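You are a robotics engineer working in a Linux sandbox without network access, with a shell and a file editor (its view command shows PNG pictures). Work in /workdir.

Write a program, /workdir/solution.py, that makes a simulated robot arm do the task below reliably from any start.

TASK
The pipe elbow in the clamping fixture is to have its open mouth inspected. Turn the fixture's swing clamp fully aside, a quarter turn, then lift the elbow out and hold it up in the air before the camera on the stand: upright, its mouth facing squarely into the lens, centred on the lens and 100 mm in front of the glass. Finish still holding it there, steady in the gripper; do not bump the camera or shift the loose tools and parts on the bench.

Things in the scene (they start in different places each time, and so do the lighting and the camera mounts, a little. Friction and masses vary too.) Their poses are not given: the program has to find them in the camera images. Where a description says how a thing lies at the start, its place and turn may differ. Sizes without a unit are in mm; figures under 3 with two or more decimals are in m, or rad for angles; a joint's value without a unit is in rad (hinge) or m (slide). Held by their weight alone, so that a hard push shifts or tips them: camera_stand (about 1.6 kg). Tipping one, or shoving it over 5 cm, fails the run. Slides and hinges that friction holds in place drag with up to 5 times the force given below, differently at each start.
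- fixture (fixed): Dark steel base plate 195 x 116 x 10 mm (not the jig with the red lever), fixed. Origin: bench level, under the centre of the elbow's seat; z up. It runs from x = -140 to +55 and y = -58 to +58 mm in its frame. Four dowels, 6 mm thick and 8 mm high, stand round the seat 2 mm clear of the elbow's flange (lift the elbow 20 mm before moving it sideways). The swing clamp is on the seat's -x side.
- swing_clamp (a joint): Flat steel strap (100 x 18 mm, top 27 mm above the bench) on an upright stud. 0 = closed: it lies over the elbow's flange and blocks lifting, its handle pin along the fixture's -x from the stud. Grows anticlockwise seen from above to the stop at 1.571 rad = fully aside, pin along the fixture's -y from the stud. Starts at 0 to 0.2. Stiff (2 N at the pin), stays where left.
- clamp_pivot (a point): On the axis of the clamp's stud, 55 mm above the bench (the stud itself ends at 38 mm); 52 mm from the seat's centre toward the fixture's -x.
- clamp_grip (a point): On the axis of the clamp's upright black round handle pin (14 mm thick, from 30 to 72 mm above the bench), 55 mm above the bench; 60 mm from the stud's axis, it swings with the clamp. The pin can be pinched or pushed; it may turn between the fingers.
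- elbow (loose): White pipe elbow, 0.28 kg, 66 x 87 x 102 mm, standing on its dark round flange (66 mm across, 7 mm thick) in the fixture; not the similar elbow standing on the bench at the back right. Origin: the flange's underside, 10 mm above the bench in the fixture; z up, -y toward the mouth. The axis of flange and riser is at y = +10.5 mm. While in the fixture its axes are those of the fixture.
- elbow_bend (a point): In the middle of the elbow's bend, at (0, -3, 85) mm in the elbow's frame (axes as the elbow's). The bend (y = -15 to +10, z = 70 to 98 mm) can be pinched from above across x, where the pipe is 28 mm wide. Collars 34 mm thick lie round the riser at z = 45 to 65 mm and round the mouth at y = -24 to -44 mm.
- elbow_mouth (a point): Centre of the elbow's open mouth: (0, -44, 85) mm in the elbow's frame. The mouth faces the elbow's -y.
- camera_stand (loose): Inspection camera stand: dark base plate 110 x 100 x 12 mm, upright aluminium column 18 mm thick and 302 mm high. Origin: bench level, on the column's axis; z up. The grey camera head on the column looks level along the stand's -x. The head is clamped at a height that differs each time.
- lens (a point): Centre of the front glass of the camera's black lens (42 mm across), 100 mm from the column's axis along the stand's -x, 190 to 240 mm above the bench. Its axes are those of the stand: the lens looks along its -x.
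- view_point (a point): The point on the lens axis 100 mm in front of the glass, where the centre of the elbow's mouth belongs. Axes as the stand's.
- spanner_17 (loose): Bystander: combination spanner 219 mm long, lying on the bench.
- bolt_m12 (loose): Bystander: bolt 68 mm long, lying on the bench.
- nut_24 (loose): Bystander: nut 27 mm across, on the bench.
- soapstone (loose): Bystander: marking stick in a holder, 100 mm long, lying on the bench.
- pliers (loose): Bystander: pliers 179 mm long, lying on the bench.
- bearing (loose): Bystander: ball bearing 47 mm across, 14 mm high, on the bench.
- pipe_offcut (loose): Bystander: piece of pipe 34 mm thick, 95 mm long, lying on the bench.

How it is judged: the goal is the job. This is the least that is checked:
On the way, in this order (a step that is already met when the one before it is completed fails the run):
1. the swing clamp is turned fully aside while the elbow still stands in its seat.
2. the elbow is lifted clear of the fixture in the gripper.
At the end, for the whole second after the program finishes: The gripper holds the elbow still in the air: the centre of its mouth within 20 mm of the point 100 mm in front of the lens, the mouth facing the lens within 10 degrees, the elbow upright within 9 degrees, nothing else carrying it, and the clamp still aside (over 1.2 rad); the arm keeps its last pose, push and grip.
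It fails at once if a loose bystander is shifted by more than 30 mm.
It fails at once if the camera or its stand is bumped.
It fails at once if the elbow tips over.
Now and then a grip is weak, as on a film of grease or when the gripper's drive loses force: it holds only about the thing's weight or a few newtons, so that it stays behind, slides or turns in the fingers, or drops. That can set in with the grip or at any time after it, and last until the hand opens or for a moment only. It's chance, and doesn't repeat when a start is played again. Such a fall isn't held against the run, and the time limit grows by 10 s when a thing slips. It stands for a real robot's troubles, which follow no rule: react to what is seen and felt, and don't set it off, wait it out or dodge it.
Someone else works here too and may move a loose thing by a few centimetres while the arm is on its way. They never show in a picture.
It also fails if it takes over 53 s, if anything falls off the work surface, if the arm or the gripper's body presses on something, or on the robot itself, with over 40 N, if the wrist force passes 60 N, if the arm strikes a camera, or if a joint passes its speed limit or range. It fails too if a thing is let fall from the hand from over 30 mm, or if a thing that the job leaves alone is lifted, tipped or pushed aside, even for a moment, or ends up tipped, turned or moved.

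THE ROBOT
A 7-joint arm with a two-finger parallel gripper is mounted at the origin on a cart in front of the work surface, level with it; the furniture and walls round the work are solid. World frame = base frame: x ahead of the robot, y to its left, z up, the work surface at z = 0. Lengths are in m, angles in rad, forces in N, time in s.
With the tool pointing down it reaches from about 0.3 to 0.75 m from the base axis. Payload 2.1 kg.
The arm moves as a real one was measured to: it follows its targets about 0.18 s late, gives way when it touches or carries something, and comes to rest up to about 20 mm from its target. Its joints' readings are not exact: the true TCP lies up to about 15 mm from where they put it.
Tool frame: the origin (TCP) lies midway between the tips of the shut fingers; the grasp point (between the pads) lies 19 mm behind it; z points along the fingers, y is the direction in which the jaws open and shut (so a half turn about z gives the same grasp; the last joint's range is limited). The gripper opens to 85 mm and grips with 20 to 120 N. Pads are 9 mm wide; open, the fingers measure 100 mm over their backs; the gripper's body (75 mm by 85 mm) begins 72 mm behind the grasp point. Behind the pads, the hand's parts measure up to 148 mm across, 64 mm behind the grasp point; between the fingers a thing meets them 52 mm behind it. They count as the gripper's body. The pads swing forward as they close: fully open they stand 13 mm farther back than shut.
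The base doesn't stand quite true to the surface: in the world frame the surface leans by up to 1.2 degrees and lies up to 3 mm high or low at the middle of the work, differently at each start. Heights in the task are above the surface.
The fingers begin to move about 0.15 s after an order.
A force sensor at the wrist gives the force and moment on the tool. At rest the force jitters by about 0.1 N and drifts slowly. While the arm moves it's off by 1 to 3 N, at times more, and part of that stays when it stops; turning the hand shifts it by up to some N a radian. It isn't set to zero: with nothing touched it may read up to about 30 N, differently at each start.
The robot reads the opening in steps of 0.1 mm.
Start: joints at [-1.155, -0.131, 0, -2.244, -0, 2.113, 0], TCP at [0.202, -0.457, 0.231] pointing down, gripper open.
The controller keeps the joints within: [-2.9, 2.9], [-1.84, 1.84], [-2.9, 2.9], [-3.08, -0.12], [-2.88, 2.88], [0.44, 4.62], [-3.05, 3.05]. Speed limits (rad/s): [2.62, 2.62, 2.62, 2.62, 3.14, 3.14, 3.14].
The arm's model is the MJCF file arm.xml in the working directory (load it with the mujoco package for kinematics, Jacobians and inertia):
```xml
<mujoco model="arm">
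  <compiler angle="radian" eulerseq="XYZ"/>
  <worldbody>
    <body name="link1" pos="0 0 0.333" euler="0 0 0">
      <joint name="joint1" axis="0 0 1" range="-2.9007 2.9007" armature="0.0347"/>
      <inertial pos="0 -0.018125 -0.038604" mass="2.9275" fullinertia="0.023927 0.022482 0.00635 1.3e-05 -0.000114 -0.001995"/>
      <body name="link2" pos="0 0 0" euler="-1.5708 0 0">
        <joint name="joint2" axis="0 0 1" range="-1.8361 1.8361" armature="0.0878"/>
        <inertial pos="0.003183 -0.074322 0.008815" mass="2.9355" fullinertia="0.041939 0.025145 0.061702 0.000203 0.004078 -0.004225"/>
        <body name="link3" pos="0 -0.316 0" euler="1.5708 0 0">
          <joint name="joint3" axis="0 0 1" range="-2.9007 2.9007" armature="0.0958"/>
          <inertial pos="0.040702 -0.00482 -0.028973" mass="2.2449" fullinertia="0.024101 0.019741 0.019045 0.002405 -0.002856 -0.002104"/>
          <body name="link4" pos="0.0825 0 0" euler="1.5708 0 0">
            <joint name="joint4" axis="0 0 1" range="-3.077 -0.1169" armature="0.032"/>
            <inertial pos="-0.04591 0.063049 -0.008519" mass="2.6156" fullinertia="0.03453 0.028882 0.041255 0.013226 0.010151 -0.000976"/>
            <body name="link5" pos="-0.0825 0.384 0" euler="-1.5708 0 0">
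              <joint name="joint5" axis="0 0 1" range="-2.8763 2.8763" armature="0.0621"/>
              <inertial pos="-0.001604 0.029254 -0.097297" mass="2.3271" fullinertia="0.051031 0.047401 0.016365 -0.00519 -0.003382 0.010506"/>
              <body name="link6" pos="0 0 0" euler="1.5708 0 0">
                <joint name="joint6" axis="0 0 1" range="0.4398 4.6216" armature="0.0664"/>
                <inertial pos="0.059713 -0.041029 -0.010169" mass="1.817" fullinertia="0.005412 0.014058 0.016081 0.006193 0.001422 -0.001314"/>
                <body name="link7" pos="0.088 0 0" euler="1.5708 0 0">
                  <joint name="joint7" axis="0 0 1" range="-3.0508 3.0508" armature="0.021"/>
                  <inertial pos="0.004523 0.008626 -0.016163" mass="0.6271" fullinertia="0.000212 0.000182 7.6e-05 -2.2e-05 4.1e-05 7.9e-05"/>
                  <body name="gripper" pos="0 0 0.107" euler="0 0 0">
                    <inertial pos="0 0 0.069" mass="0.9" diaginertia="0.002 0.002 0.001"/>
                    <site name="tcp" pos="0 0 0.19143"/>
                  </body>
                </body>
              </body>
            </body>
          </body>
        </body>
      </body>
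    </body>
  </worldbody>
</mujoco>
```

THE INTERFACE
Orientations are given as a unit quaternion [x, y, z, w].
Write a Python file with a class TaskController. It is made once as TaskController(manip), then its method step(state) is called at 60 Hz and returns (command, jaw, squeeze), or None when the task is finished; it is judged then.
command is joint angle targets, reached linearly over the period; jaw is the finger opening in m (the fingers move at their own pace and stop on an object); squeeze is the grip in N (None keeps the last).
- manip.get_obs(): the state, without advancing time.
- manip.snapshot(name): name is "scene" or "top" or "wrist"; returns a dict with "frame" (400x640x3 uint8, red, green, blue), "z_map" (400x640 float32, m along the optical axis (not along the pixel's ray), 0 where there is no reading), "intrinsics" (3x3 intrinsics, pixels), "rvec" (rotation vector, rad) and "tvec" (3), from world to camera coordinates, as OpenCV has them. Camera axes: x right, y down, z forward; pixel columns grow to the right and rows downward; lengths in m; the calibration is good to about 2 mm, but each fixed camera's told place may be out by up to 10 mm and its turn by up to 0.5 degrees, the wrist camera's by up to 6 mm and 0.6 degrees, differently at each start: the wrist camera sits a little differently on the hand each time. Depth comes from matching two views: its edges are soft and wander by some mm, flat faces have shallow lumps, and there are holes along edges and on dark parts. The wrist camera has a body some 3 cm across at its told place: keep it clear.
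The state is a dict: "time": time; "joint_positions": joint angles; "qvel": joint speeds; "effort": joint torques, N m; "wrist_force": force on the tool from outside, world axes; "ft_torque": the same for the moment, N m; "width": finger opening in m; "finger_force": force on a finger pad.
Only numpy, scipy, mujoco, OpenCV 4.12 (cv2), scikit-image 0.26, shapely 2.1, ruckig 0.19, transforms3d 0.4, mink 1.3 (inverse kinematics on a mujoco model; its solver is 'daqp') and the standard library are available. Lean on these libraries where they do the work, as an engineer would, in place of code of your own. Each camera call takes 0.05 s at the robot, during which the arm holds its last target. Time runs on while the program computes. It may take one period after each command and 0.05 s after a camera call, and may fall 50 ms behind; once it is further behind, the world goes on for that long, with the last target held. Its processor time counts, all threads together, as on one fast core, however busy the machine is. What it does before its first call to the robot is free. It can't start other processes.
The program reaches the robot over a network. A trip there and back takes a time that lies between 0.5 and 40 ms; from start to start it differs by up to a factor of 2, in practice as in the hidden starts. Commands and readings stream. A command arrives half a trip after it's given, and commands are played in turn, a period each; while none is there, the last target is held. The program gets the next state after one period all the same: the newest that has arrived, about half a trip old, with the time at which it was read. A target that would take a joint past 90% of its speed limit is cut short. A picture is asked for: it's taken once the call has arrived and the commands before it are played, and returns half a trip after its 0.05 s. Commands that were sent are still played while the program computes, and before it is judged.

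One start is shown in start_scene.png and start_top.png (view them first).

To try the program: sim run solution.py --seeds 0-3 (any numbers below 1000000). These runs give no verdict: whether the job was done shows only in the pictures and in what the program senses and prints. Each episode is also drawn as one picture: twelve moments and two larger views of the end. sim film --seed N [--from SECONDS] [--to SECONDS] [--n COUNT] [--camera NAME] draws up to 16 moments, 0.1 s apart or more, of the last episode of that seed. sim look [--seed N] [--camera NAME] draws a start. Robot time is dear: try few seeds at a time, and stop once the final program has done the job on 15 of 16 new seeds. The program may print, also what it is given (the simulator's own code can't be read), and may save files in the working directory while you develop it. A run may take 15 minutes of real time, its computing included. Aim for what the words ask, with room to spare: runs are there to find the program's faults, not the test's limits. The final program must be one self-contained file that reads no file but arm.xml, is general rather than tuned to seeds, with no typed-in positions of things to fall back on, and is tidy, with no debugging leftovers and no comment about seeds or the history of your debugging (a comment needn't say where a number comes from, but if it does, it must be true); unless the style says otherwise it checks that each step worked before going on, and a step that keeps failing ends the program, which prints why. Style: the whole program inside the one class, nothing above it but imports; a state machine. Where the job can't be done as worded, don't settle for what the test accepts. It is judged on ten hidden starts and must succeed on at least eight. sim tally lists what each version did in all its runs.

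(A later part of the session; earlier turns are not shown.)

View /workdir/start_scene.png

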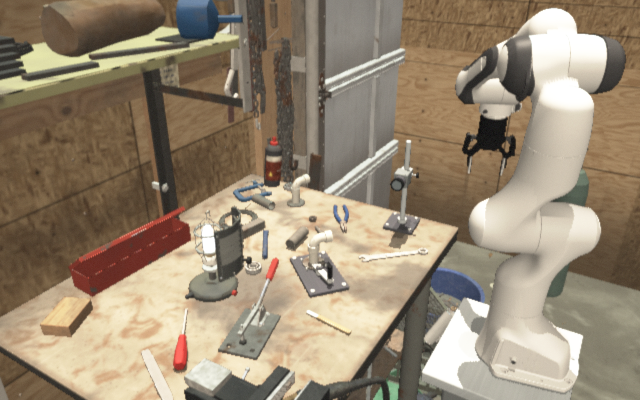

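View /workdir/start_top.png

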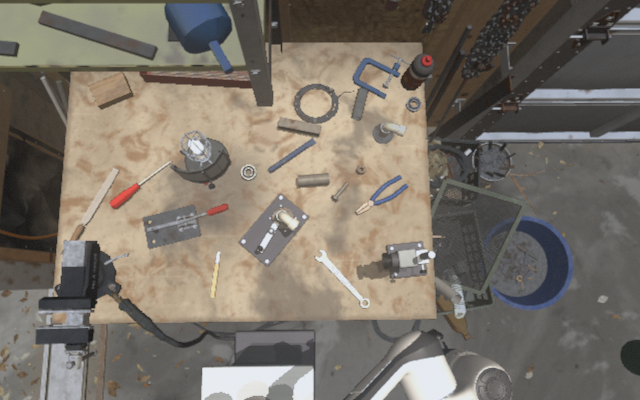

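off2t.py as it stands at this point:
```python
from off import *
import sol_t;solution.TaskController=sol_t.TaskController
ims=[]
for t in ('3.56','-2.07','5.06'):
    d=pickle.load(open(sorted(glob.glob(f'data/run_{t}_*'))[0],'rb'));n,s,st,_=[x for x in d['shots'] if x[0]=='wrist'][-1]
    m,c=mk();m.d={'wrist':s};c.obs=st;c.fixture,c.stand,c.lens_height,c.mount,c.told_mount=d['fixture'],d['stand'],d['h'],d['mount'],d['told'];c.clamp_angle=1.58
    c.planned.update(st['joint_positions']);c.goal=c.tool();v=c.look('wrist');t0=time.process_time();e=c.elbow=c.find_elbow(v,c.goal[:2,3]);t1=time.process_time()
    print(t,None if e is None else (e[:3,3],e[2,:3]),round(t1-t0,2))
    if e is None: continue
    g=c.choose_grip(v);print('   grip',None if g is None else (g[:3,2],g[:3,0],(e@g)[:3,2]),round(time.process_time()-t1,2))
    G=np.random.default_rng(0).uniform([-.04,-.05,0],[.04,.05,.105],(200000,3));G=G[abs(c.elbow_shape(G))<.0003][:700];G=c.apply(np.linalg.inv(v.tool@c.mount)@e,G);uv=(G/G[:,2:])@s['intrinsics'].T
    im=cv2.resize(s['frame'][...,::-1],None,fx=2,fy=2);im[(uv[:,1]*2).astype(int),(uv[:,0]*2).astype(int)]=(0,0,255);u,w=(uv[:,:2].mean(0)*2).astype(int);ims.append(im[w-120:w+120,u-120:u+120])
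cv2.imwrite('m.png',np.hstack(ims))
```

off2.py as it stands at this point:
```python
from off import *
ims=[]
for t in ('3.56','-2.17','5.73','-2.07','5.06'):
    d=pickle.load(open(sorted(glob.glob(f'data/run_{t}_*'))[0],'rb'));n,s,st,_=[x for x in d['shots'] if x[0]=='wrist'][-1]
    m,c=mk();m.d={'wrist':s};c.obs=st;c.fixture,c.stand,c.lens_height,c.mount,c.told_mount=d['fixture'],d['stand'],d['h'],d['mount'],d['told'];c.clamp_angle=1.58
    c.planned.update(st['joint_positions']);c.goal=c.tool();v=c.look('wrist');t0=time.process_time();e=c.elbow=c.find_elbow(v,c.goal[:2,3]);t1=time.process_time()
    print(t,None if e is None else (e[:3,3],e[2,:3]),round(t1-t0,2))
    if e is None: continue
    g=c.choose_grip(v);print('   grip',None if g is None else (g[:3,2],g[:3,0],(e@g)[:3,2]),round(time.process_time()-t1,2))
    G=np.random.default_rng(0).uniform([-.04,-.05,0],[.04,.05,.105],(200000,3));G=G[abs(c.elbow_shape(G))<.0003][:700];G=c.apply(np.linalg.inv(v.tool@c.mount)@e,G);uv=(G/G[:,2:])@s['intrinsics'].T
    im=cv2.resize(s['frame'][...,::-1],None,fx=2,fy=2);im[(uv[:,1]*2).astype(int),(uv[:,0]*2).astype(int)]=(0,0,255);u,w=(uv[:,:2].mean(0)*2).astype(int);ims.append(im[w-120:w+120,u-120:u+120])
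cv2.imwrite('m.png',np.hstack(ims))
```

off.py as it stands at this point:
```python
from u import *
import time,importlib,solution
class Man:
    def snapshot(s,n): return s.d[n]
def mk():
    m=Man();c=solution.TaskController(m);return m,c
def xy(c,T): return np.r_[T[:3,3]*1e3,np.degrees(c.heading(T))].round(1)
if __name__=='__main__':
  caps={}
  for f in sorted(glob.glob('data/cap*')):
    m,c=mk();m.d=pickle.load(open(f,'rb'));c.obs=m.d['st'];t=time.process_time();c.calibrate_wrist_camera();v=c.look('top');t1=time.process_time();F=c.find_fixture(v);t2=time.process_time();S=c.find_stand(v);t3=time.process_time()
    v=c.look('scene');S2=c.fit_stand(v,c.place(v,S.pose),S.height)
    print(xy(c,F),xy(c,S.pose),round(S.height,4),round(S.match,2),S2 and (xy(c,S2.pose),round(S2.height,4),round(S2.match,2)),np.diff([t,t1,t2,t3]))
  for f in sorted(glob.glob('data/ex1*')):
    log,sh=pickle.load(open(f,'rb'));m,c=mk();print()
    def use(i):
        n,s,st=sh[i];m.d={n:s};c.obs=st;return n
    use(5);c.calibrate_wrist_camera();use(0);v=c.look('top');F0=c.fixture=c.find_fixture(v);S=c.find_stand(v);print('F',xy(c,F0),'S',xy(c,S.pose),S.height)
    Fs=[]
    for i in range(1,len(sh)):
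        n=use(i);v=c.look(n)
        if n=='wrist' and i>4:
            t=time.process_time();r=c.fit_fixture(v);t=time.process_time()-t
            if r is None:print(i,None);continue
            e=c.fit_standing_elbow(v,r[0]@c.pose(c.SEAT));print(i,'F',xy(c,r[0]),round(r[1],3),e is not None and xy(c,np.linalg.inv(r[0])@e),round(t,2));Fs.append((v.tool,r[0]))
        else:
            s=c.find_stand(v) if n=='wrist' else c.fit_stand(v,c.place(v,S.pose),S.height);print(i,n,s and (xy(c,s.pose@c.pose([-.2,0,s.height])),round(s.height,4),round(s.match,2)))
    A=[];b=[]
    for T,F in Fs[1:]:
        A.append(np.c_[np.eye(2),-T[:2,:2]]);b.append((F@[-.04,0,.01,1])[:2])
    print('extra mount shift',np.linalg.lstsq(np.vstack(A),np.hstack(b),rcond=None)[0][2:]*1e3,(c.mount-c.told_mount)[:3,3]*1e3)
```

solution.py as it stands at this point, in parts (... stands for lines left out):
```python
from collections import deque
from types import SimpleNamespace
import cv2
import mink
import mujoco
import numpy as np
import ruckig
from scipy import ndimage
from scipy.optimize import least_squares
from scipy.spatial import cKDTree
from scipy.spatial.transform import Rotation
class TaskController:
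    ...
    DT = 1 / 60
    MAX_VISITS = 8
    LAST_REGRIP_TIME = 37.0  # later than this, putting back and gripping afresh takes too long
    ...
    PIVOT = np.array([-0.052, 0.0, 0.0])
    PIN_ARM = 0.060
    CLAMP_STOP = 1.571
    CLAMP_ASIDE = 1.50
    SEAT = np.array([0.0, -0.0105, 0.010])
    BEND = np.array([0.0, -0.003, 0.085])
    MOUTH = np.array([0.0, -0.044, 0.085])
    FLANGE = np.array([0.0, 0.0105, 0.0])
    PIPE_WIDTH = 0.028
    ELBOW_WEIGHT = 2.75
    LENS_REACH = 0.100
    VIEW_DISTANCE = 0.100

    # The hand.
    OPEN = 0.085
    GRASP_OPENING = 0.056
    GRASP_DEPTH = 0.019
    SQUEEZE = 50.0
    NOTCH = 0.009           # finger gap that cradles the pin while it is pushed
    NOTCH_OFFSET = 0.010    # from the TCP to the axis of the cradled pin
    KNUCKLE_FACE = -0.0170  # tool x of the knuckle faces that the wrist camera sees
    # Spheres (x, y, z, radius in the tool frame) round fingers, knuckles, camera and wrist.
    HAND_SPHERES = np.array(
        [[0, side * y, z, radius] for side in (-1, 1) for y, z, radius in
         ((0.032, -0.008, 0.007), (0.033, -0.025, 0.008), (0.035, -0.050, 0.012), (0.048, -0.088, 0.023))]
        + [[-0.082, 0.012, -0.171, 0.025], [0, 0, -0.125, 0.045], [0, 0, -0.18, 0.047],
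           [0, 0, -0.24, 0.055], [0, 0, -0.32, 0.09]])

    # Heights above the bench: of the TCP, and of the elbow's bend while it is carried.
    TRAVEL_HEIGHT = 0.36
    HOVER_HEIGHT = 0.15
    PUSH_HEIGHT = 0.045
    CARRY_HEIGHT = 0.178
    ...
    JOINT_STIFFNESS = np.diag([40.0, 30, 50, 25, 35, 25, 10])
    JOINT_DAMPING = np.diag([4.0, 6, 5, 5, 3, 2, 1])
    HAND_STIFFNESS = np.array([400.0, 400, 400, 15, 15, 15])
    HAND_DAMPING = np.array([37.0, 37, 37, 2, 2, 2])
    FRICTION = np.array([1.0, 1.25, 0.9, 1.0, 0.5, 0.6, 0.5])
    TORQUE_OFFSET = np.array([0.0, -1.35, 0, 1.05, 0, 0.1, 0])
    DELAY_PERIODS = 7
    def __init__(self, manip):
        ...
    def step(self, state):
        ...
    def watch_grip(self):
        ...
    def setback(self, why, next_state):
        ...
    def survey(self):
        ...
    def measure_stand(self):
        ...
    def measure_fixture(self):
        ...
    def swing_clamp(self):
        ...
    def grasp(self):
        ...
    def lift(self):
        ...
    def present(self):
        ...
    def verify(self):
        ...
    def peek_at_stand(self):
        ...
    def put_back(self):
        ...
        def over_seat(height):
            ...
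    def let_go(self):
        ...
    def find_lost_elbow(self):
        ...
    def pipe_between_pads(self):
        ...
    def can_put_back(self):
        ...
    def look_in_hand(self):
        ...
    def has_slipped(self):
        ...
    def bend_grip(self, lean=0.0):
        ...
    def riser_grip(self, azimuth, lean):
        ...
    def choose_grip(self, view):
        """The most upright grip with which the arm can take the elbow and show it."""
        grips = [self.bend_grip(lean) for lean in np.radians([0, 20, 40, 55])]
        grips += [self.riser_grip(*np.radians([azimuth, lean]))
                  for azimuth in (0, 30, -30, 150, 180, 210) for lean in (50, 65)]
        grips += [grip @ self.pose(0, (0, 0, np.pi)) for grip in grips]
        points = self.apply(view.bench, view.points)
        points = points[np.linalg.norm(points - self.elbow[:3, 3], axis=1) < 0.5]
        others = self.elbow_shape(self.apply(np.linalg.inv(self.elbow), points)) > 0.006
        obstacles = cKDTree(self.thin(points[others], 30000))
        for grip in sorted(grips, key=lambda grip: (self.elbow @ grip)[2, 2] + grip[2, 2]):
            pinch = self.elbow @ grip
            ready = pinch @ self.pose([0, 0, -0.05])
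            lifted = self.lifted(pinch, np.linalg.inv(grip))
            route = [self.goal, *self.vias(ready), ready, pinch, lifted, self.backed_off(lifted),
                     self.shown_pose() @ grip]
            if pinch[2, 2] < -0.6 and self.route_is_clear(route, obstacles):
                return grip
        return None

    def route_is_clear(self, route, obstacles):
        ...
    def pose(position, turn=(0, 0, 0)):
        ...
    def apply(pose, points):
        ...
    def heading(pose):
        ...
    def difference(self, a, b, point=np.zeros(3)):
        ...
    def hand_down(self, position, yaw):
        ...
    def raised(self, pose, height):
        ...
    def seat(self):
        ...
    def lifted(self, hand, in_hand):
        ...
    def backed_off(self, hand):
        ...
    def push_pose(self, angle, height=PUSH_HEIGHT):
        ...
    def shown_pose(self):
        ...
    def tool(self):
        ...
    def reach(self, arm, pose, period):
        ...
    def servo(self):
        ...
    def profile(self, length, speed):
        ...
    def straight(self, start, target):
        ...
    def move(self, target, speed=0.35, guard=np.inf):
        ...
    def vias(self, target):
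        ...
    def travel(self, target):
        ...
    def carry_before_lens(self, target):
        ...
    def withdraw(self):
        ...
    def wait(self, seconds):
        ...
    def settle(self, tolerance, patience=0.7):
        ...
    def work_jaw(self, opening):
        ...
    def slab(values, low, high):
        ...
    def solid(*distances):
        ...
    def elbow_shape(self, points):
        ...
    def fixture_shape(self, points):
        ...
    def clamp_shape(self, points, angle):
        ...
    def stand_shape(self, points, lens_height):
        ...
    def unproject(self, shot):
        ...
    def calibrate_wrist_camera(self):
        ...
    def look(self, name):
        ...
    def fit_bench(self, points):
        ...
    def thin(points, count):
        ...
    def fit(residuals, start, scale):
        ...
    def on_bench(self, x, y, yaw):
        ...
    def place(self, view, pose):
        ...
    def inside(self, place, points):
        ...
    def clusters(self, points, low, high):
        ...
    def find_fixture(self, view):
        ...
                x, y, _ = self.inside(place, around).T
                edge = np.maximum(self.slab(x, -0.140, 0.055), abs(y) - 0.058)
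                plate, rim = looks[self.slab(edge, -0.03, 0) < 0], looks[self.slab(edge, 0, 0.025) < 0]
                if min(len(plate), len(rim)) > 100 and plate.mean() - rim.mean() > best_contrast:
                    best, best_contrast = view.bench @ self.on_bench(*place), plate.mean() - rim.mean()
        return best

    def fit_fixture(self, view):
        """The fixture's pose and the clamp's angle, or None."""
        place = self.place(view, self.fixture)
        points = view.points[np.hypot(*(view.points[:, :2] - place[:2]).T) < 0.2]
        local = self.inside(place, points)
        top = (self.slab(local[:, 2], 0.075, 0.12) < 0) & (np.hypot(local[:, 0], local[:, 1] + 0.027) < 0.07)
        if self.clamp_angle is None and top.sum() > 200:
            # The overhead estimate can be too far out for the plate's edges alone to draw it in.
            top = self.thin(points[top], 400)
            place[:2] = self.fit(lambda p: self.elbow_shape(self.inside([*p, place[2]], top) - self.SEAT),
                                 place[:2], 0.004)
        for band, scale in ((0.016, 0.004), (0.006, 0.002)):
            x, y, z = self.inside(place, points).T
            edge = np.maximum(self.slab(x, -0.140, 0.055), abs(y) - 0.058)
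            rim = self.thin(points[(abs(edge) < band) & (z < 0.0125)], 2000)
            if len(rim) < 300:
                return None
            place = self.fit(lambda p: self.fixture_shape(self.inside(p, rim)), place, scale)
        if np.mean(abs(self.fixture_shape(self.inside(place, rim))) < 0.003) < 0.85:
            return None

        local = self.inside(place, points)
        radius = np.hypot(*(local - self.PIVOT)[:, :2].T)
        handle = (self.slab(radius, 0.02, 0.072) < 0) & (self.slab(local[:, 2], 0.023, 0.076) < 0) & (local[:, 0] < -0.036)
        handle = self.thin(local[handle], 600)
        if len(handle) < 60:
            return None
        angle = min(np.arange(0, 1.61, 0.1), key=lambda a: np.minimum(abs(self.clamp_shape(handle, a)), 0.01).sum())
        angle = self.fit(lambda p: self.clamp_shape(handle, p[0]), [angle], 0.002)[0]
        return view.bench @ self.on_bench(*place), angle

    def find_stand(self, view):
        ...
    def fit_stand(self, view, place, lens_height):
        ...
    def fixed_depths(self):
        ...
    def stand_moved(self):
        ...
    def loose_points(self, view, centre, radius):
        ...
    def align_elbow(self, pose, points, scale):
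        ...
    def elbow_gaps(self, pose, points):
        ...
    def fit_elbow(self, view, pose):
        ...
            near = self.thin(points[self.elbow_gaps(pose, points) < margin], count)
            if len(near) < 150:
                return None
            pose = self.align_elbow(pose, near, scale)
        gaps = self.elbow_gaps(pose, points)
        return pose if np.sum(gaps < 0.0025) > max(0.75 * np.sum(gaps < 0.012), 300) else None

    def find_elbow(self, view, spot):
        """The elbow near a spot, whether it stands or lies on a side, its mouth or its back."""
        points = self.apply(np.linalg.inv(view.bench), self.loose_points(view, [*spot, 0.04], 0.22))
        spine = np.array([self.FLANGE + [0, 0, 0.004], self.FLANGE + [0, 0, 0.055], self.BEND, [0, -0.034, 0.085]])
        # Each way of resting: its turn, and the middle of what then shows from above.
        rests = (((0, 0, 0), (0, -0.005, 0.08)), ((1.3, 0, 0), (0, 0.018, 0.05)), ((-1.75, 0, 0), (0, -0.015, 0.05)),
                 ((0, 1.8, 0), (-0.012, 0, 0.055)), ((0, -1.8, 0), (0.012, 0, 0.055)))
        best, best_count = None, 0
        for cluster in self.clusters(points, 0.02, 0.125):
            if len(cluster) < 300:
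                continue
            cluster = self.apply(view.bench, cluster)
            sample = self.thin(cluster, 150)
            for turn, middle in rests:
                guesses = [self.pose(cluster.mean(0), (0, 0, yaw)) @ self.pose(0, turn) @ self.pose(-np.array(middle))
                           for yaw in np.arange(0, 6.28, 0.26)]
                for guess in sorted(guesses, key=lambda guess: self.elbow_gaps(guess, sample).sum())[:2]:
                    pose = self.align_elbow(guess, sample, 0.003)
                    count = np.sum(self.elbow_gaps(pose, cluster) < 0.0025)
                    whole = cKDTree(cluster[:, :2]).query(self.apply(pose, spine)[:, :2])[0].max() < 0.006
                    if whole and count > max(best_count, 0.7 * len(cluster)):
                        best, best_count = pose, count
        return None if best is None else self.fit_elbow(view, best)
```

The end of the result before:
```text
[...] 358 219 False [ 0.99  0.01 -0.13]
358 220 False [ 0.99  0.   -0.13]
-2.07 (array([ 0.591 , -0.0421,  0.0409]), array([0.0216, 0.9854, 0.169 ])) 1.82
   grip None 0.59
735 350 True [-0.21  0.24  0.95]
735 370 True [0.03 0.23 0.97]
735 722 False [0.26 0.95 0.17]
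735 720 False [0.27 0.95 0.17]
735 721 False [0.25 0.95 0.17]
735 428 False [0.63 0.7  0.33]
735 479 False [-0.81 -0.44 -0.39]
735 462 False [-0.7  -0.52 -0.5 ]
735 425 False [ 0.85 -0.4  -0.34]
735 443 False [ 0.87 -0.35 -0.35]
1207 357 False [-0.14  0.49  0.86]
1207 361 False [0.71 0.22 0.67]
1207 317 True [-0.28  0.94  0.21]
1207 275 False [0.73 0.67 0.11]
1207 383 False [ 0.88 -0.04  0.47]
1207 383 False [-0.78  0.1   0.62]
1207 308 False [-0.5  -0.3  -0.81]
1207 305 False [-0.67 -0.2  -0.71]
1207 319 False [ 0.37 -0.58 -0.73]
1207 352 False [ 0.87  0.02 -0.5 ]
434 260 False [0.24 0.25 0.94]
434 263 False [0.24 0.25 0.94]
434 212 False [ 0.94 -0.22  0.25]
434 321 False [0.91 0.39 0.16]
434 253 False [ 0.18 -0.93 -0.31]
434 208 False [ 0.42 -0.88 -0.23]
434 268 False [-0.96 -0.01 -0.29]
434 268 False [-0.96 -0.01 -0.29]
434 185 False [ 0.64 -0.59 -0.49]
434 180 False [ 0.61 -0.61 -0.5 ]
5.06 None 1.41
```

```bash
cd /workdir; python - <<'E'
s=open('solution.py').read()
def rep(a,b):
    global s
    assert a in s,a
    s=s.replace(a,b)
rep('''                    whole = cKDTree(cluster[:, :2]).query(self.apply(pose, spine)[:, :2])[0].max() < 0.006
                    if whole and count > max(best_count, 0.7 * len(cluster)):
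''','''                    if count > max(best_count, 0.75 * len(cluster)) and self.whole_elbow_shows(pose, cluster):
''')
rep('''        spine = np.array([self.FLANGE + [0, 0, 0.004], self.FLANGE + [0, 0, 0.055], self.BEND, [0, -0.034, 0.085]])
''','')
rep('''    def find_elbow(''','''    def whole_elbow_shows(self, pose, points):
        """Whether the points cover an elbow from flange to mouth, as a plain pipe's do not."""
        spine = self.apply(pose, np.array([self.FLANGE, self.FLANGE + [0, 0, 0.055], self.BEND, self.MOUTH]))
        covered = cKDTree(points[:, :2]).query(spine[:, :2])[0].max() < 0.014
        heights = self.apply(np.linalg.inv(self.fixture), spine)[:, 2]
        local = self.apply(np.linalg.inv(pose), points) - self.FLANGE
        on_flange = (self.slab(np.hypot(*local[:, :2].T), 0.022, 0.036) < 0) & (abs(local[:, 2] - 0.0035) < 0.006)
        return covered and heights.min() > -0.005 and (pose[2, 2] > 0.9 or on_flange.mean() > 0.04)

    def find_elbow(''')
rep("GRASP_OPENING = 0.056","GRASP_OPENING = 0.048")
rep("((0.032, -0.008, 0.007), (0.033, -0.025, 0.008), (0.035, -0.050, 0.012), (0.048, -0.088, 0.023))","((0.028, -0.008, 0.006), (0.029, -0.025, 0.007), (0.031, -0.050, 0.010), (0.046, -0.088, 0.022))")
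open('solution.py','w').write(s)
E
sed 's/^\( *\)return False$/&/; s/^\( *\)if offset > 0.002 or turn.*/&\n\1    print("  no",[i for i,r in enumerate(route) if r is target],round(part,2),round(offset,4),round(turn,3),np.argmin(gaps-.15*radii),gaps.min().round(4),np.hypot(*centres[-1,:2]).round(2),arm.q.round(1))/' solution.py > sol_t.py;sed "s/from off import \*/from off import *\nimport sol_t;solution.TaskController=sol_t.TaskController/" off2.py > off2t.py; python off2t.py
```

```text
3.56 (array([ 0.5209, -0.138 ,  0.0265]), array([ 0.0506, -0.1111,  0.9925])) 1.49
   grip (array([ 0.,  0., -1.]), array([ 0., -1.,  0.]), array([-0.0809, -0.0914, -0.9925])) 0.45
-2.17 (array([ 0.4529, -0.1996,  0.0454]), array([ 0.9497, -0.1808, -0.2556])) 1.02
  no [6] 0.91 0.0039 0.005 7 0.0913 0.79 [-0.3  1.1 -0.  -0.7 -0.2  0.8 -0.2]
  no [6] 0.91 0.0039 0.005 3 0.0913 0.79 [-0.3  1.1 -0.  -0.7 -0.2  0.8  2.9]
  no [6] 0.91 0.0037 0.005 7 0.058 0.79 [-0.5  1.2  0.  -0.6  0.2  0.8  0.2]
  no [6] 0.88 0.0033 0.009 3 0.057 0.78 [-0.2  1.1 -0.7 -0.8  0.7  0.8  3. ]
   grip None 0.93
5.73 (array([ 0.419 , -0.1294,  0.038 ]), array([ 0.9449, -0.1893, -0.267 ])) 1.03
  no [1] 0.64 0.0 0.0 4 0.1579 0.28 [-0.3 -0.8 -0.  -2.7  0.   2.4  0. ]
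  no [1] 0.86 0.0 0.0 0 0.1539 0.27 [-0.6 -0.9 -0.  -2.7  0.6  2.2  1.7]
   grip (array([-0.7849,  0.4532, -0.4226]), array([ 0.366 , -0.2113, -0.9063]), array([ 0.4336,  0.5489, -0.7146])) 0.55
-2.07 (array([ 0.591 , -0.0421,  0.0409]), array([0.0216, 0.9854, 0.169 ])) 1.58
  no [2] 0.63 0.0 0.0 9 0.0027 0.61 [-0.5  0.3  0.  -1.9  0.7  1.9  0.9]
  no [2] 0.58 0.0 0.0 8 -0.0029 0.61 [-0.5  0.3  0.  -1.9  0.7  1.9 -2.2]
  no [2] 0.95 0.0 0.0 11 0.0078 0.58 [-0.4  0.3  0.  -2.1  0.6  2.3  1. ]
  no [2] 0.74 0.0 0.0 8 -0.0005 0.58 [-0.4  0.2  0.  -2.   0.5  2.2 -2. ]
   grip None 0.58
5.06 (array([ 0.592 , -0.0082,  0.0442]), array([0.0727, 0.9828, 0.1699])) 1.35
  no [2] 0.89 0.0 0.0 12 0.0125 0.57 [-0.5  0.3  0.  -2.1  0.9  2.1  0.8]
  no [2] 0.89 0.0 0.0 12 0.0125 0.57 [-0.5  0.3  0.  -2.1  0.9  2.1 -2.4]
   grip (array([ 0.    , -0.8192, -0.5736]), array([ 0.    , -0.5736,  0.8192]), array([ 0.183 ,  0.3899, -0.9025])) 0.58
```

```bash
cd /workdir; python - <<'E'
s=open('solution.py').read()
def rep(a,b):
    global s
    assert a in s,a
    s=s.replace(a,b)
rep("np.radians([0, 20, 40, 55])","np.radians([0, 20, 40, 55, 70])")
rep('''        points = self.apply(view.bench, view.points)
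        points = points[np.linalg.norm(points - self.elbow[:3, 3], axis=1) < 0.5]
        others = self.elbow_shape(self.apply(np.linalg.inv(self.elbow), points)) > 0.006
        obstacles = cKDTree(self.thin(points[others], 30000))
''','''        surroundings = []
        for seen, near, far in ((view, 0.006, 0.3), (self.look("top"), 0.15, 0.6)):
            points = self.apply(seen.bench, seen.points[self.slab(seen.points[:, 2], -0.01, 0.31) < 0])
            gaps = self.elbow_shape(self.apply(np.linalg.inv(self.elbow), points))
            surroundings.append(self.thin(points[self.slab(gaps, near, far) < 0], 30000))
        obstacles = cKDTree(np.vstack(surroundings))
''')
open('solution.py','w').write(s)
w=open('wrap.txt').read()
i=w.index("    def fit_held_elbow");j=w.index("    def fit_fixture")
w=w[:i]+'''    def look_in_hand(s):
        r = _Base.look_in_hand(s)
        print(f"   {s.obs['time']:.1f} held", r and s._p(s.grip @ s.in_hand), 'w', round(s.obs['width']*1e3,1), 'ff', round(s.obs['finger_force'],1)); return r
    def choose_grip(s, v):
        g = _Base.choose_grip(s, v); print('   elbow', s._p(s.elbow), s.elbow[2,:3].round(2), 'grip', None if g is None else (g[:3,2].round(2), g[:3,0].round(2))); return g
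'''+w[j:]
w=w.replace("        if r is None or (st","""        if r is None:
            best = (9,)
            for o, S, g, c, jw in s._log[::3]:
                s.obs = o; H = s.HAND_SPHERES.copy(); H[:8,1] += np.sign(H[:8,1])*(o['width']-.048)/2
                P = s.apply(np.linalg.inv(s.stand) @ s.tool(), H[:,:3]); d = s.stand_shape(P, s.lens_height); d = np.where(d < P[:,2]-1e-6, d - H[:,3], 9)
                best = min(best, (round(float(d.min()),3), int(d.argmin()), S, o['time']))
            print('least gap to stand', best)
        if r is None or (st""")
open('wrap.txt','w').write(w)
E
cat solution.py wrap.txt drop.txt > dbg_drop.py; sim run dbg_drop.py --seeds 12,14,16,18 > o.txt; grep -vE "fixture \(" o.txt
```

```text
seed 12: ran (33.72 s, 2.26 s of it while the program computed)
  peaks (forces smoothed over 0.04 s; joint_speed as a share of its limit): {'wrist_N': 16.15, 'joint_speed': 0.42}
  printed:
    drop tick 88
    tag 3.56_26465
    0.0 SURVEY 
    0.0 MEASURE_STAND 
    3.6 MEASURE_FIXTURE [581.6, -397.7, 16.8, 1.0, -1.6, -98.0]
    6.8 SWING_CLAMP 
    13.8 MEASURE_FIXTURE 
    14.9 s, MEASURE_FIXTURE: the stand has been moved; going to MEASURE_STAND
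    14.9 MEASURE_STAND 
    17.9 MEASURE_FIXTURE [581.4, -398.0, 16.8, 1.0, -1.6, -98.0]
    21.0 GRASP 
       23.7 held [0.1, 0.8, -1.2, 0.1, 0.1, -0.0] w 23.7 ff 50.8
    23.7 LIFT 
       24.5 held [0.2, 0.9, -1.2, 0.2, 0.1, -0.1] w 23.7 ff 50.4
       25.7 held [0.8, 0.9, -1.3, 0.1, -0.4, 0.0] w 23.7 ff 50.4
    25.7 PRESENT 
    25.9 s, PRESENT: the grip is giving way; going to PUT_BACK
       25.9 held [-1.7, 0.5, -40.5, 0.2, 0.8, 0.8] w 30.9 ff 0.0
    25.9 PUT_BACK 
    26.7 s, PUT_BACK: the elbow has left the fingers; going to LET_GO
    26.7 LET_GO 
    27.9 MEASURE_FIXTURE 
    28.7 s, MEASURE_FIXTURE: the elbow is not in its seat; going to FIND_ELBOW
    28.7 FIND_ELBOW 
       elbow [602.3, -187.0, 48.1, -153.1, 73.8, 89.8] [-0.96 -0.13 -0.25] grip None
    Giving up: the dropped elbow lies where the hand cannot take it and show it upright.
    31.2 FAILED 
    least gap to stand (0.066, 0, 'MEASURE_STAND', 3.05)
seed 14: stopped at 52.19 s: the program stopped with an error, or used up its computing time (52.19 s, 4.16 s of it while the program computed)
  peaks (forces smoothed over 0.04 s; joint_speed as a share of its limit): {'wrist_N': 10.38, 'joint_speed': 0.45}
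  printed:
    Traceback (most recent call last):
      File "/workdir/dbg_drop.py", line 916, in step
        r = _Dbg.step(s, st)
      File "/workdir/dbg_drop.py", line 908, in step
        _pk.dump(dict(log=s._log, shots=s._shots, fixture=s.fixture, stand=s.stand, h=s.lens_height, mount=s.mount, told=s.told_mount, in_hand=s.in_hand), open(f'/workdir/data/run_{s._tag}.pkl', 'wb'))
        ~~~~~~~~^^^^^^^^^^^^^^^^^^^^^^^^^^^^^^^^^^^^^^^^^^^^^^^^^^^^^^^^^^^^^^^^^^^^^^^^^^^^^^^^^^^^^^^^^^^^^^^^^^^^^^^^^^^^^^^^^^^^^^^^^^^^^^^^^^^^^^^^^^^^^^^^^^^^^^^^^^^^^^^^^^^^^^^^^^^^^^^^^^^^^^^^^
    OSError: [Errno 27] File too large
    drop tick 117
    tag 5.73_26465
    0.0 SURVEY 
    0.0 MEASURE_STAND 
    3.3 MEASURE_FIXTURE [477.4, -342.7, 7.2, 0.3, -1.4, -77.6]
    6.5 SWING_CLAMP 
    13.7 MEASURE_FIXTURE 
    14.7 GRASP 
       17.7 held [0.6, 0.4, -0.8, -0.1, -0.2, 0.3] w 24.1 ff 51.9
    17.7 LIFT 
       18.6 held [0.6, 0.5, -0.8, -0.1, -0.1, -0.5] w 24.1 ff 51.4
       19.6 held [0.4, 0.6, -0.8, 0.0, -0.0, -0.3] w 24.1 ff 51.4
    19.6 PRESENT 
    20.5 s, PRESENT: the grip is giving way; going to PUT_BACK
       20.5 held [-0.1, 0.6, -3.2, -0.0, 0.4, 0.2] w 26.4 ff 5.0
    20.5 PUT_BACK 
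    21.1 s, PUT_BACK: the elbow has left the fingers; going to LET_GO
    21.1 LET_GO 
    21.9 MEASURE_FIXTURE 
    22.7 s, MEASURE_FIXTURE: the elbow is not in its seat; going to FIND_ELBOW
    22.7 FIND_ELBOW 
    25.0 s, FIND_ELBOW: the dropped elbow is not seen; going to MEASURE_FIXTURE
    25.0 MEASURE_FIXTURE 
    27.9 s, MEASURE_FIXTURE: the elbow is not in its seat; going to FIND_ELBOW
    27.9 FIND_ELBOW 
    30.3 s, FIND_ELBOW: the dropped elbow is not seen; going to MEASURE_FIXTURE
    30.3 MEASURE_FIXTURE 
    33.5 s, MEASURE_FIXTURE: the elbow is not in its seat; going to FIND_ELBOW
    33.5 FIND_ELBOW 
    35.8 s, FIND_ELBOW: the dropped elbow is not seen; going to MEASURE_FIXTURE
    35.8 MEASURE_FIXTURE 
    39.2 s, MEASURE_FIXTURE: the elbow is not in its seat; going to FIND_ELBOW
    39.2 FIND_ELBOW 
    41.5 s, FIND_ELBOW: the dropped elbow is not seen; going to MEASURE_FIXTURE
    41.5 MEASURE_FIXTURE 
    44.6 s, MEASURE_FIXTURE: the elbow is not in its seat; going to FIND_ELBOW
    44.6 FIND_ELBOW 
    47.0 s, FIND_ELBOW: the dropped elbow is not seen; going to MEASURE_FIXTURE
    47.0 MEASURE_FIXTURE 
    49.7 s, MEASURE_FIXTURE: the elbow is not in its seat; going to FIND_ELBOW
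    49.7 FIND_ELBOW 
    52.1 s, FIND_ELBOW: the dropped elbow is not seen; going to MEASURE_FIXTURE
    Giving up: MEASURE_FIXTURE keeps failing; the dropped elbow is not seen.
    52.1 MEASURE_FIXTURE 
    least gap to stand (0.066, 0, 'MEASURE_STAND', 2.6667)
seed 16: ran (37.41 s, 2.1 s of it while the program computed)
  peaks (forces smoothed over 0.04 s; joint_speed as a share of its limit): {'wrist_N': 13.18, 'joint_speed': 0.44}
  printed:
    drop tick 77
    tag 5.06_26465
    0.0 SURVEY 
    0.0 MEASURE_STAND 
    3.0 MEASURE_FIXTURE [458.0, -445.1, 17.5, 0.2, -1.7, -95.8]
    6.9 SWING_CLAMP 
    14.1 MEASURE_FIXTURE 
    15.2 GRASP 
       17.9 held [0.8, 0.5, -1.6, -0.0, -0.3, -0.1] w 23.8 ff 50.8
    17.9 LIFT 
       18.7 held [1.0, 0.6, -1.6, -0.0, -0.4, -0.2] w 23.8 ff 50.3
       19.8 held [0.8, 0.6, -1.5, 0.1, -0.3, -0.1] w 25.2 ff 23.2
    19.8 PRESENT 
    20.0 s, PRESENT: the grip is giving way; going to PUT_BACK
       20.0 held [-23.5, 18.8, -58.9, 46.6, -10.9, -9.4] w 31.0 ff 0.0
    20.0 PUT_BACK 
    20.6 s, PUT_BACK: the elbow has left the fingers; going to LET_GO
    20.6 LET_GO 
    21.4 MEASURE_FIXTURE 
    22.3 s, MEASURE_FIXTURE: the elbow is not in its seat; going to FIND_ELBOW
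    22.3 FIND_ELBOW 
       elbow [588.1, -6.3, 43.9, 79.8, -1.9, -14.8] [0.03 0.98 0.18] grip (array([ 0.  , -0.82, -0.57]), array([ 0.  , -0.57,  0.82]))
    24.4 GRASP 
       30.2 held [0.4, 0.3, -2.4, 0.2, -0.2, -0.7] w 23.7 ff 50.0
    30.2 LIFT 
       31.0 held [0.7, -1.1, -2.6, -0.8, -0.3, 0.3] w 23.7 ff 49.7
       32.4 held [0.6, -1.0, -2.5, -0.7, -0.3, -0.4] w 23.7 ff 49.7
    32.4 PRESENT 
    35.1 VERIFY 
       35.2 held [0.5, 0.2, -2.5, -0.0, -0.3, -1.2] w 23.7 ff 49.8
       35.7 held [0.5, 0.1, -2.6, -0.1, -0.3, -0.4] w 23.7 ff 49.8
    Done: the mouth is 1.0 mm and 1.0 deg from its place, by the wrist camera.
    35.7 DONE 
    least gap to stand (0.063, 0, 'MEASURE_STAND', 2.4083)
seed 18: stopped at 53.00 s: out of time (53.0 s, 2.62 s of it while the program computed)
  peaks (forces smoothed over 0.04 s; joint_speed as a share of its limit): {'wrist_N': 16.41, 'joint_speed': 0.83}
  printed:
    drop tick 135
    tag -4.95_26466
    0.0 SURVEY 
    0.0 MEASURE_STAND 
    3.2 MEASURE_FIXTURE [441.0, -409.5, 5.9, 0.7, -1.2, -68.6]
    6.6 SWING_CLAMP 
    13.8 MEASURE_FIXTURE 
    14.8 GRASP 
       17.7 held [0.7, 0.6, -1.1, 0.0, -0.2, -0.1] w 23.8 ff 50.9
    17.7 LIFT 
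       18.5 held [0.6, 0.5, -1.1, 0.1, -0.2, -0.3] w 23.8 ff 50.5
       19.6 held [0.6, 0.4, -1.1, -0.0, -0.3, -0.3] w 23.8 ff 50.5
    19.6 PRESENT 
    20.8 s, PRESENT: the grip is giving way; going to PUT_BACK
       20.8 held [-0.0, 0.7, -3.3, 0.1, 0.3, -0.2] w 27.5 ff 0.0
    20.8 PUT_BACK 
    21.4 s, PUT_BACK: the elbow has left the fingers; going to LET_GO
    21.4 LET_GO 
    22.1 FIND_ELBOW 
       elbow [357.9, -164.1, 37.3, -145.8, -71.8, -147.8] [ 0.95 -0.18 -0.26] grip (array([-0.91,  0.  , -0.42]), array([ 0.42,  0.  , -0.91]))
    24.7 GRASP 
    30.6 s, GRASP: the fingers met something beside the elbow; going to LET_GO
    30.6 LET_GO 
    32.0 FIND_ELBOW 
       elbow [354.8, -158.6, 37.1, -141.7, -70.8, -150.6] [ 0.94 -0.2  -0.26] grip (array([-0.91,  0.  , -0.42]), array([ 0.42,  0.  , -0.91]))
    35.8 GRASP 
    41.4 s, GRASP: the fingers met something beside the elbow; going to LET_GO
    41.4 LET_GO 
    42.7 FIND_ELBOW 
       elbow [354.0, -153.2, 37.1, -142.4, -71.0, -148.3] [ 0.95 -0.2  -0.26] grip (array([-0.91,  0.  , -0.42]), array([ 0.42,  0.  , -0.91]))
    46.5 GRASP 
    52.1 s, GRASP: the fingers met something beside the elbow; going to LET_GO
    52.1 LET_GO 
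seed 12 drawn, picture: /workdir/pics/film_34_12.png
seed 14 drawn, picture: /workdir/pics/film_34_14.png
seed 16 drawn, picture: /workdir/pics/film_34_16.png
seed 18 drawn, picture: /workdir/pics/film_34_18.png
4 run
```

```bash
cd /workdir; cat > off4.py <<'E'
from off import *
import os
for f in sorted(glob.glob('data/run_*'),key=os.path.getmtime):
    try:d=pickle.load(open(f,'rb'))
    except Exception: continue
    m,c=mk();c.stand,c.lens_height=d['stand'],d['h'];marks={};out={'top':[],'scene':[]}
    for n,s,st,S in d['shots']:
        if n=='wrist' or S in('SURVEY','FIND_ELBOW'):continue
        if S=='MEASURE_STAND':marks[n]=s;out[n].append('|');continue
        camera,points,pixels=c.unproject(marks[n]);x,y,z=c.apply(np.linalg.inv(c.stand)@camera,points).T
        head=(c.slab(x,-.14,.05)<0)&(abs(y)<.06)&(abs(z-c.lens_height)<.04)
        o=[]
        for k in (1,3):
            zz=s['z_map'];zz=cv2.erode(zz,np.ones((k,k),'u1'));depth=zz[pixels][head];ch=(depth-points[head,2])[depth>0];u=ch[ch>-.04];o.append(f'{(u>.04).sum()}/{len(u)}')
        out[n].append('~'.join(o))
    print(f[9:-4],' '.join(out['top'][:5]),'   S',' '.join(out['scene'][:5]))
E
python off4.py; sim film --seed 18 --from 28.5 --to 31 --n 4 --camera wrist
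```

View /workdir/pics/film_34_14.png

View /workdir/pics/film_34_18.png

```text
1.35_25291 | 0/482~0/428 0/499~0/444 0/496~0/423 2/506~0/476    S | 0/220~0/176 1/214~0/159 0/225~0/195 0/222~0/192
4.59_25291 | 0/478~0/399 0/490~0/427 1/485~0/405 0/487~0/418    S | 5/207~0/155 0/181~0/133 1/190~0/127 2/199~0/129
1.35_25484 | 0/514~0/460 0/518~0/459 0/513~0/457    S | 0/200~0/170 0/201~0/159 0/128~0/72
4.59_25484 | 0/482~0/411 1/481~0/411 0/473~0/399    S | 0/180~0/141 0/188~0/139 0/10~0/0
-0.34_25485 | 1/459~0/411 1/451~0/375 0/456~0/377    S | 2/215~0/173 1/213~0/147 0/129~0/83
4.19_25485 | 75/394~32/290 | 0/511~0/457 1/490~0/420    S | 28/193~2/148 | 3/196~0/146 4/220~0/178
2.48_25637 | 0/489~0/409 0/499~0/451 0/497~0/448    S | 0/253~0/201 0/247~0/197 0/229~0/185
-4.68_25637 | 0/544~0/469 0/543~0/484 0/543~0/483    S | 0/231~0/170 1/232~0/170 0/236~0/197
2.07_25637 | 1/490~0/431 0/479~0/409 0/485~0/412    S | 0/217~0/181 0/215~0/162 0/89~0/46
-10.39_25637 | 0/496~0/414 0/491~0/390 1/500~0/430 1/491~0/420    S | 0/227~0/194 1/221~0/168 0/224~0/165 0/228~0/175
-0.16_25707 | 0/541~0/461 0/546~0/465 0/527~0/435    S | 0/240~0/189 0/247~0/189 9/251~0/220
-4.64_25707 | 0/466~0/413 0/462~0/407 0/472~0/418    S | 0/202~0/156 0/216~0/177 0/209~0/173
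2.95_25713 | 0/505~0/436 0/509~0/447 0/509~0/459    S | 0/197~0/162 0/209~0/167 0/15~0/3
-6.94_25782 | 0/478~0/401 0/482~0/368 1/501~0/452    S | 0/207~0/153 0/200~0/144 0/0~0/0
5.73_25916 | 0/547~0/465 0/549~0/437    S | 0/216~0/160 0/224~0/185
-2.17_25917 | 0/548~0/491 0/552~0/495    S | 0/198~0/148 2/185~0/127
3.56_25916 | 0/475~0/438 0/473~0/421 0/461~0/386    S | 0/73~0/46 0/103~0/60 0/75~0/49
-2.07_25916 | 0/579~0/524 0/565~0/510    S | 1/207~0/159 0/208~0/161
5.06_25992 | 0/547~0/464 0/539~0/473 2/542~0/478    S | 6/201~0/149 0/209~0/148 1/177~0/131
11.66_25994 | 0/538~0/482 4/539~0/465 2/549~0/457 2/548~0/485    S | 2/250~0/198 1/258~0/189 10/253~0/202 0/234~0/163
11.66_26165 | 0/522~0/450 0/521~0/461 0/532~0/468    S | 0/235~0/185 0/231~0/174 0/241~0/211
-10.39_26165 | 0/520~0/428 0/500~0/411 0/526~0/451    S | 0/198~0/153 0/192~0/151 0/55~0/22
3.56_26465 | 0/462~0/404 | 1/490~0/431 0/494~0/433    S | 10/96~1/59 | 1/89~0/63 1/74~0/50
5.06_26465 | 0/523~0/453 0/532~0/466 2/523~0/446 0/511~0/432    S | 0/191~0/160 0/178~0/133 0/193~0/157 0/193~0/162
picture: /workdir/pics/part_2_18.png
```

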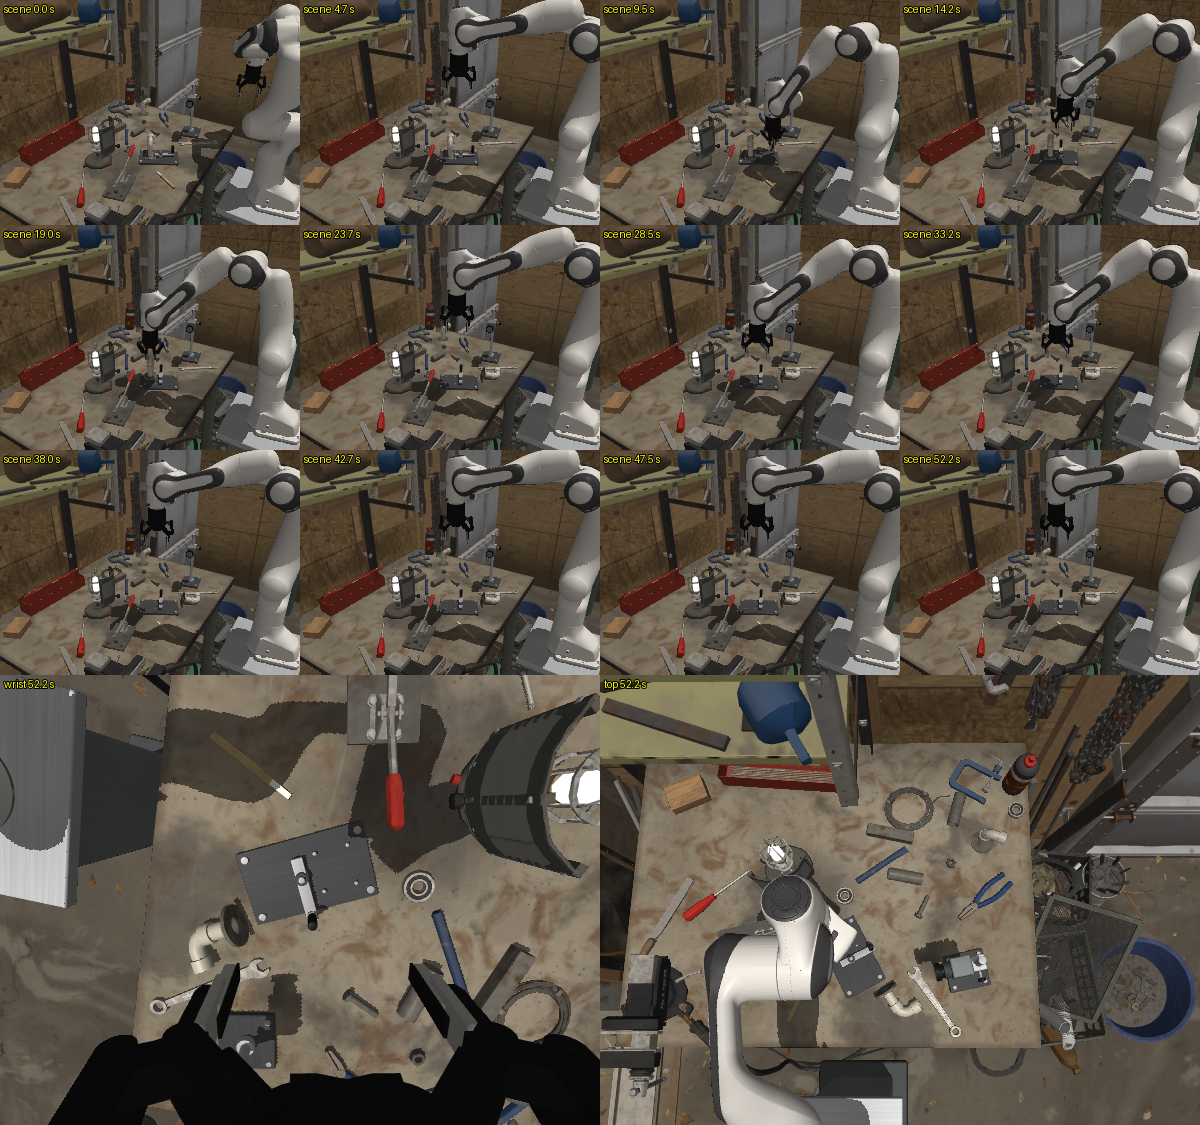

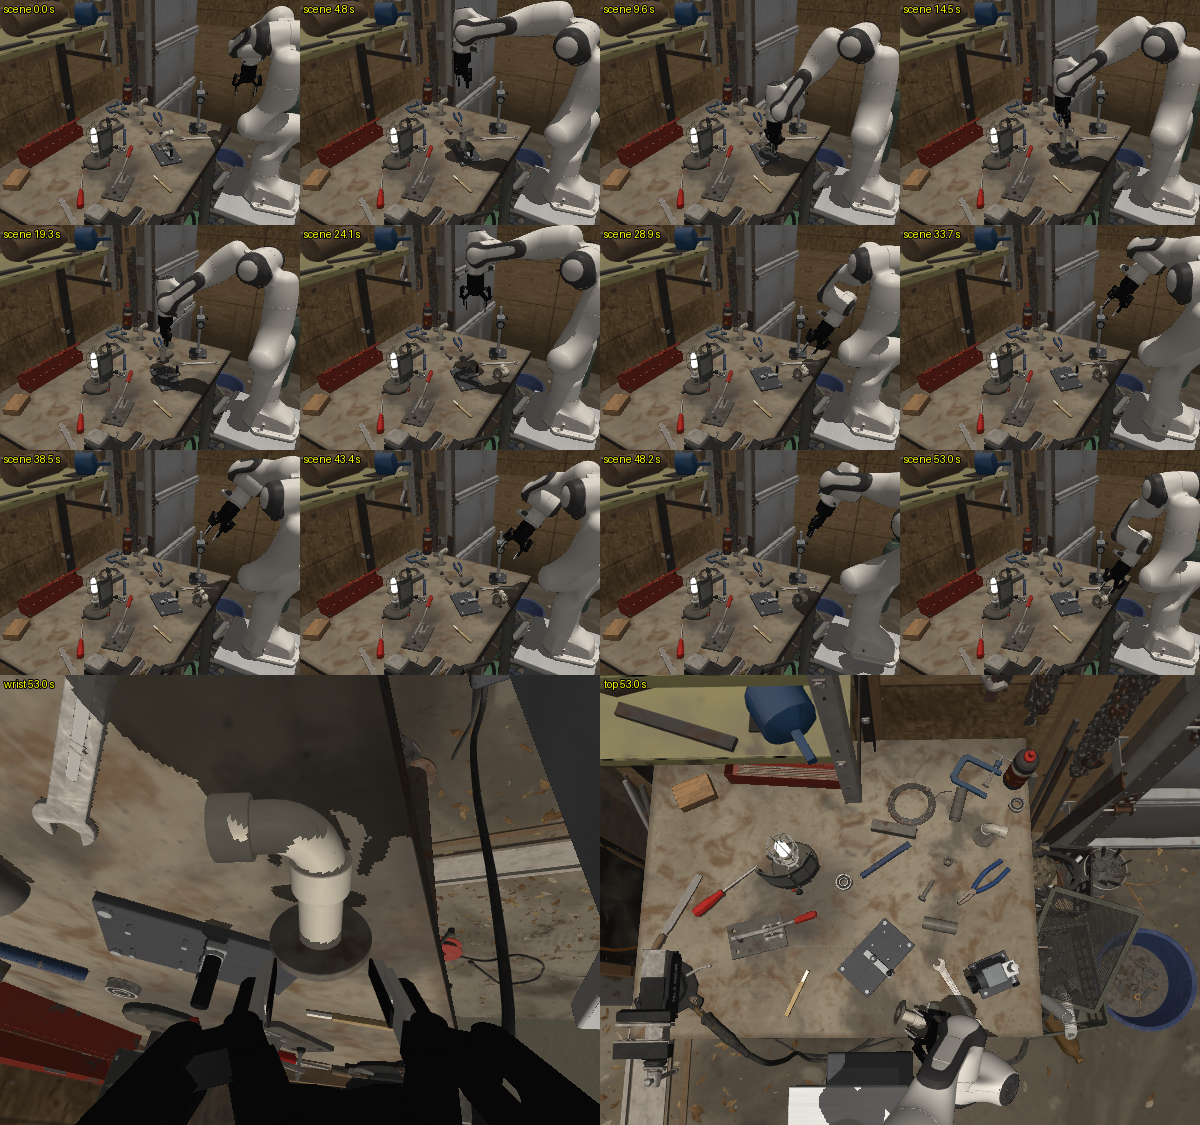

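View /workdir/pics/part_2_18.png

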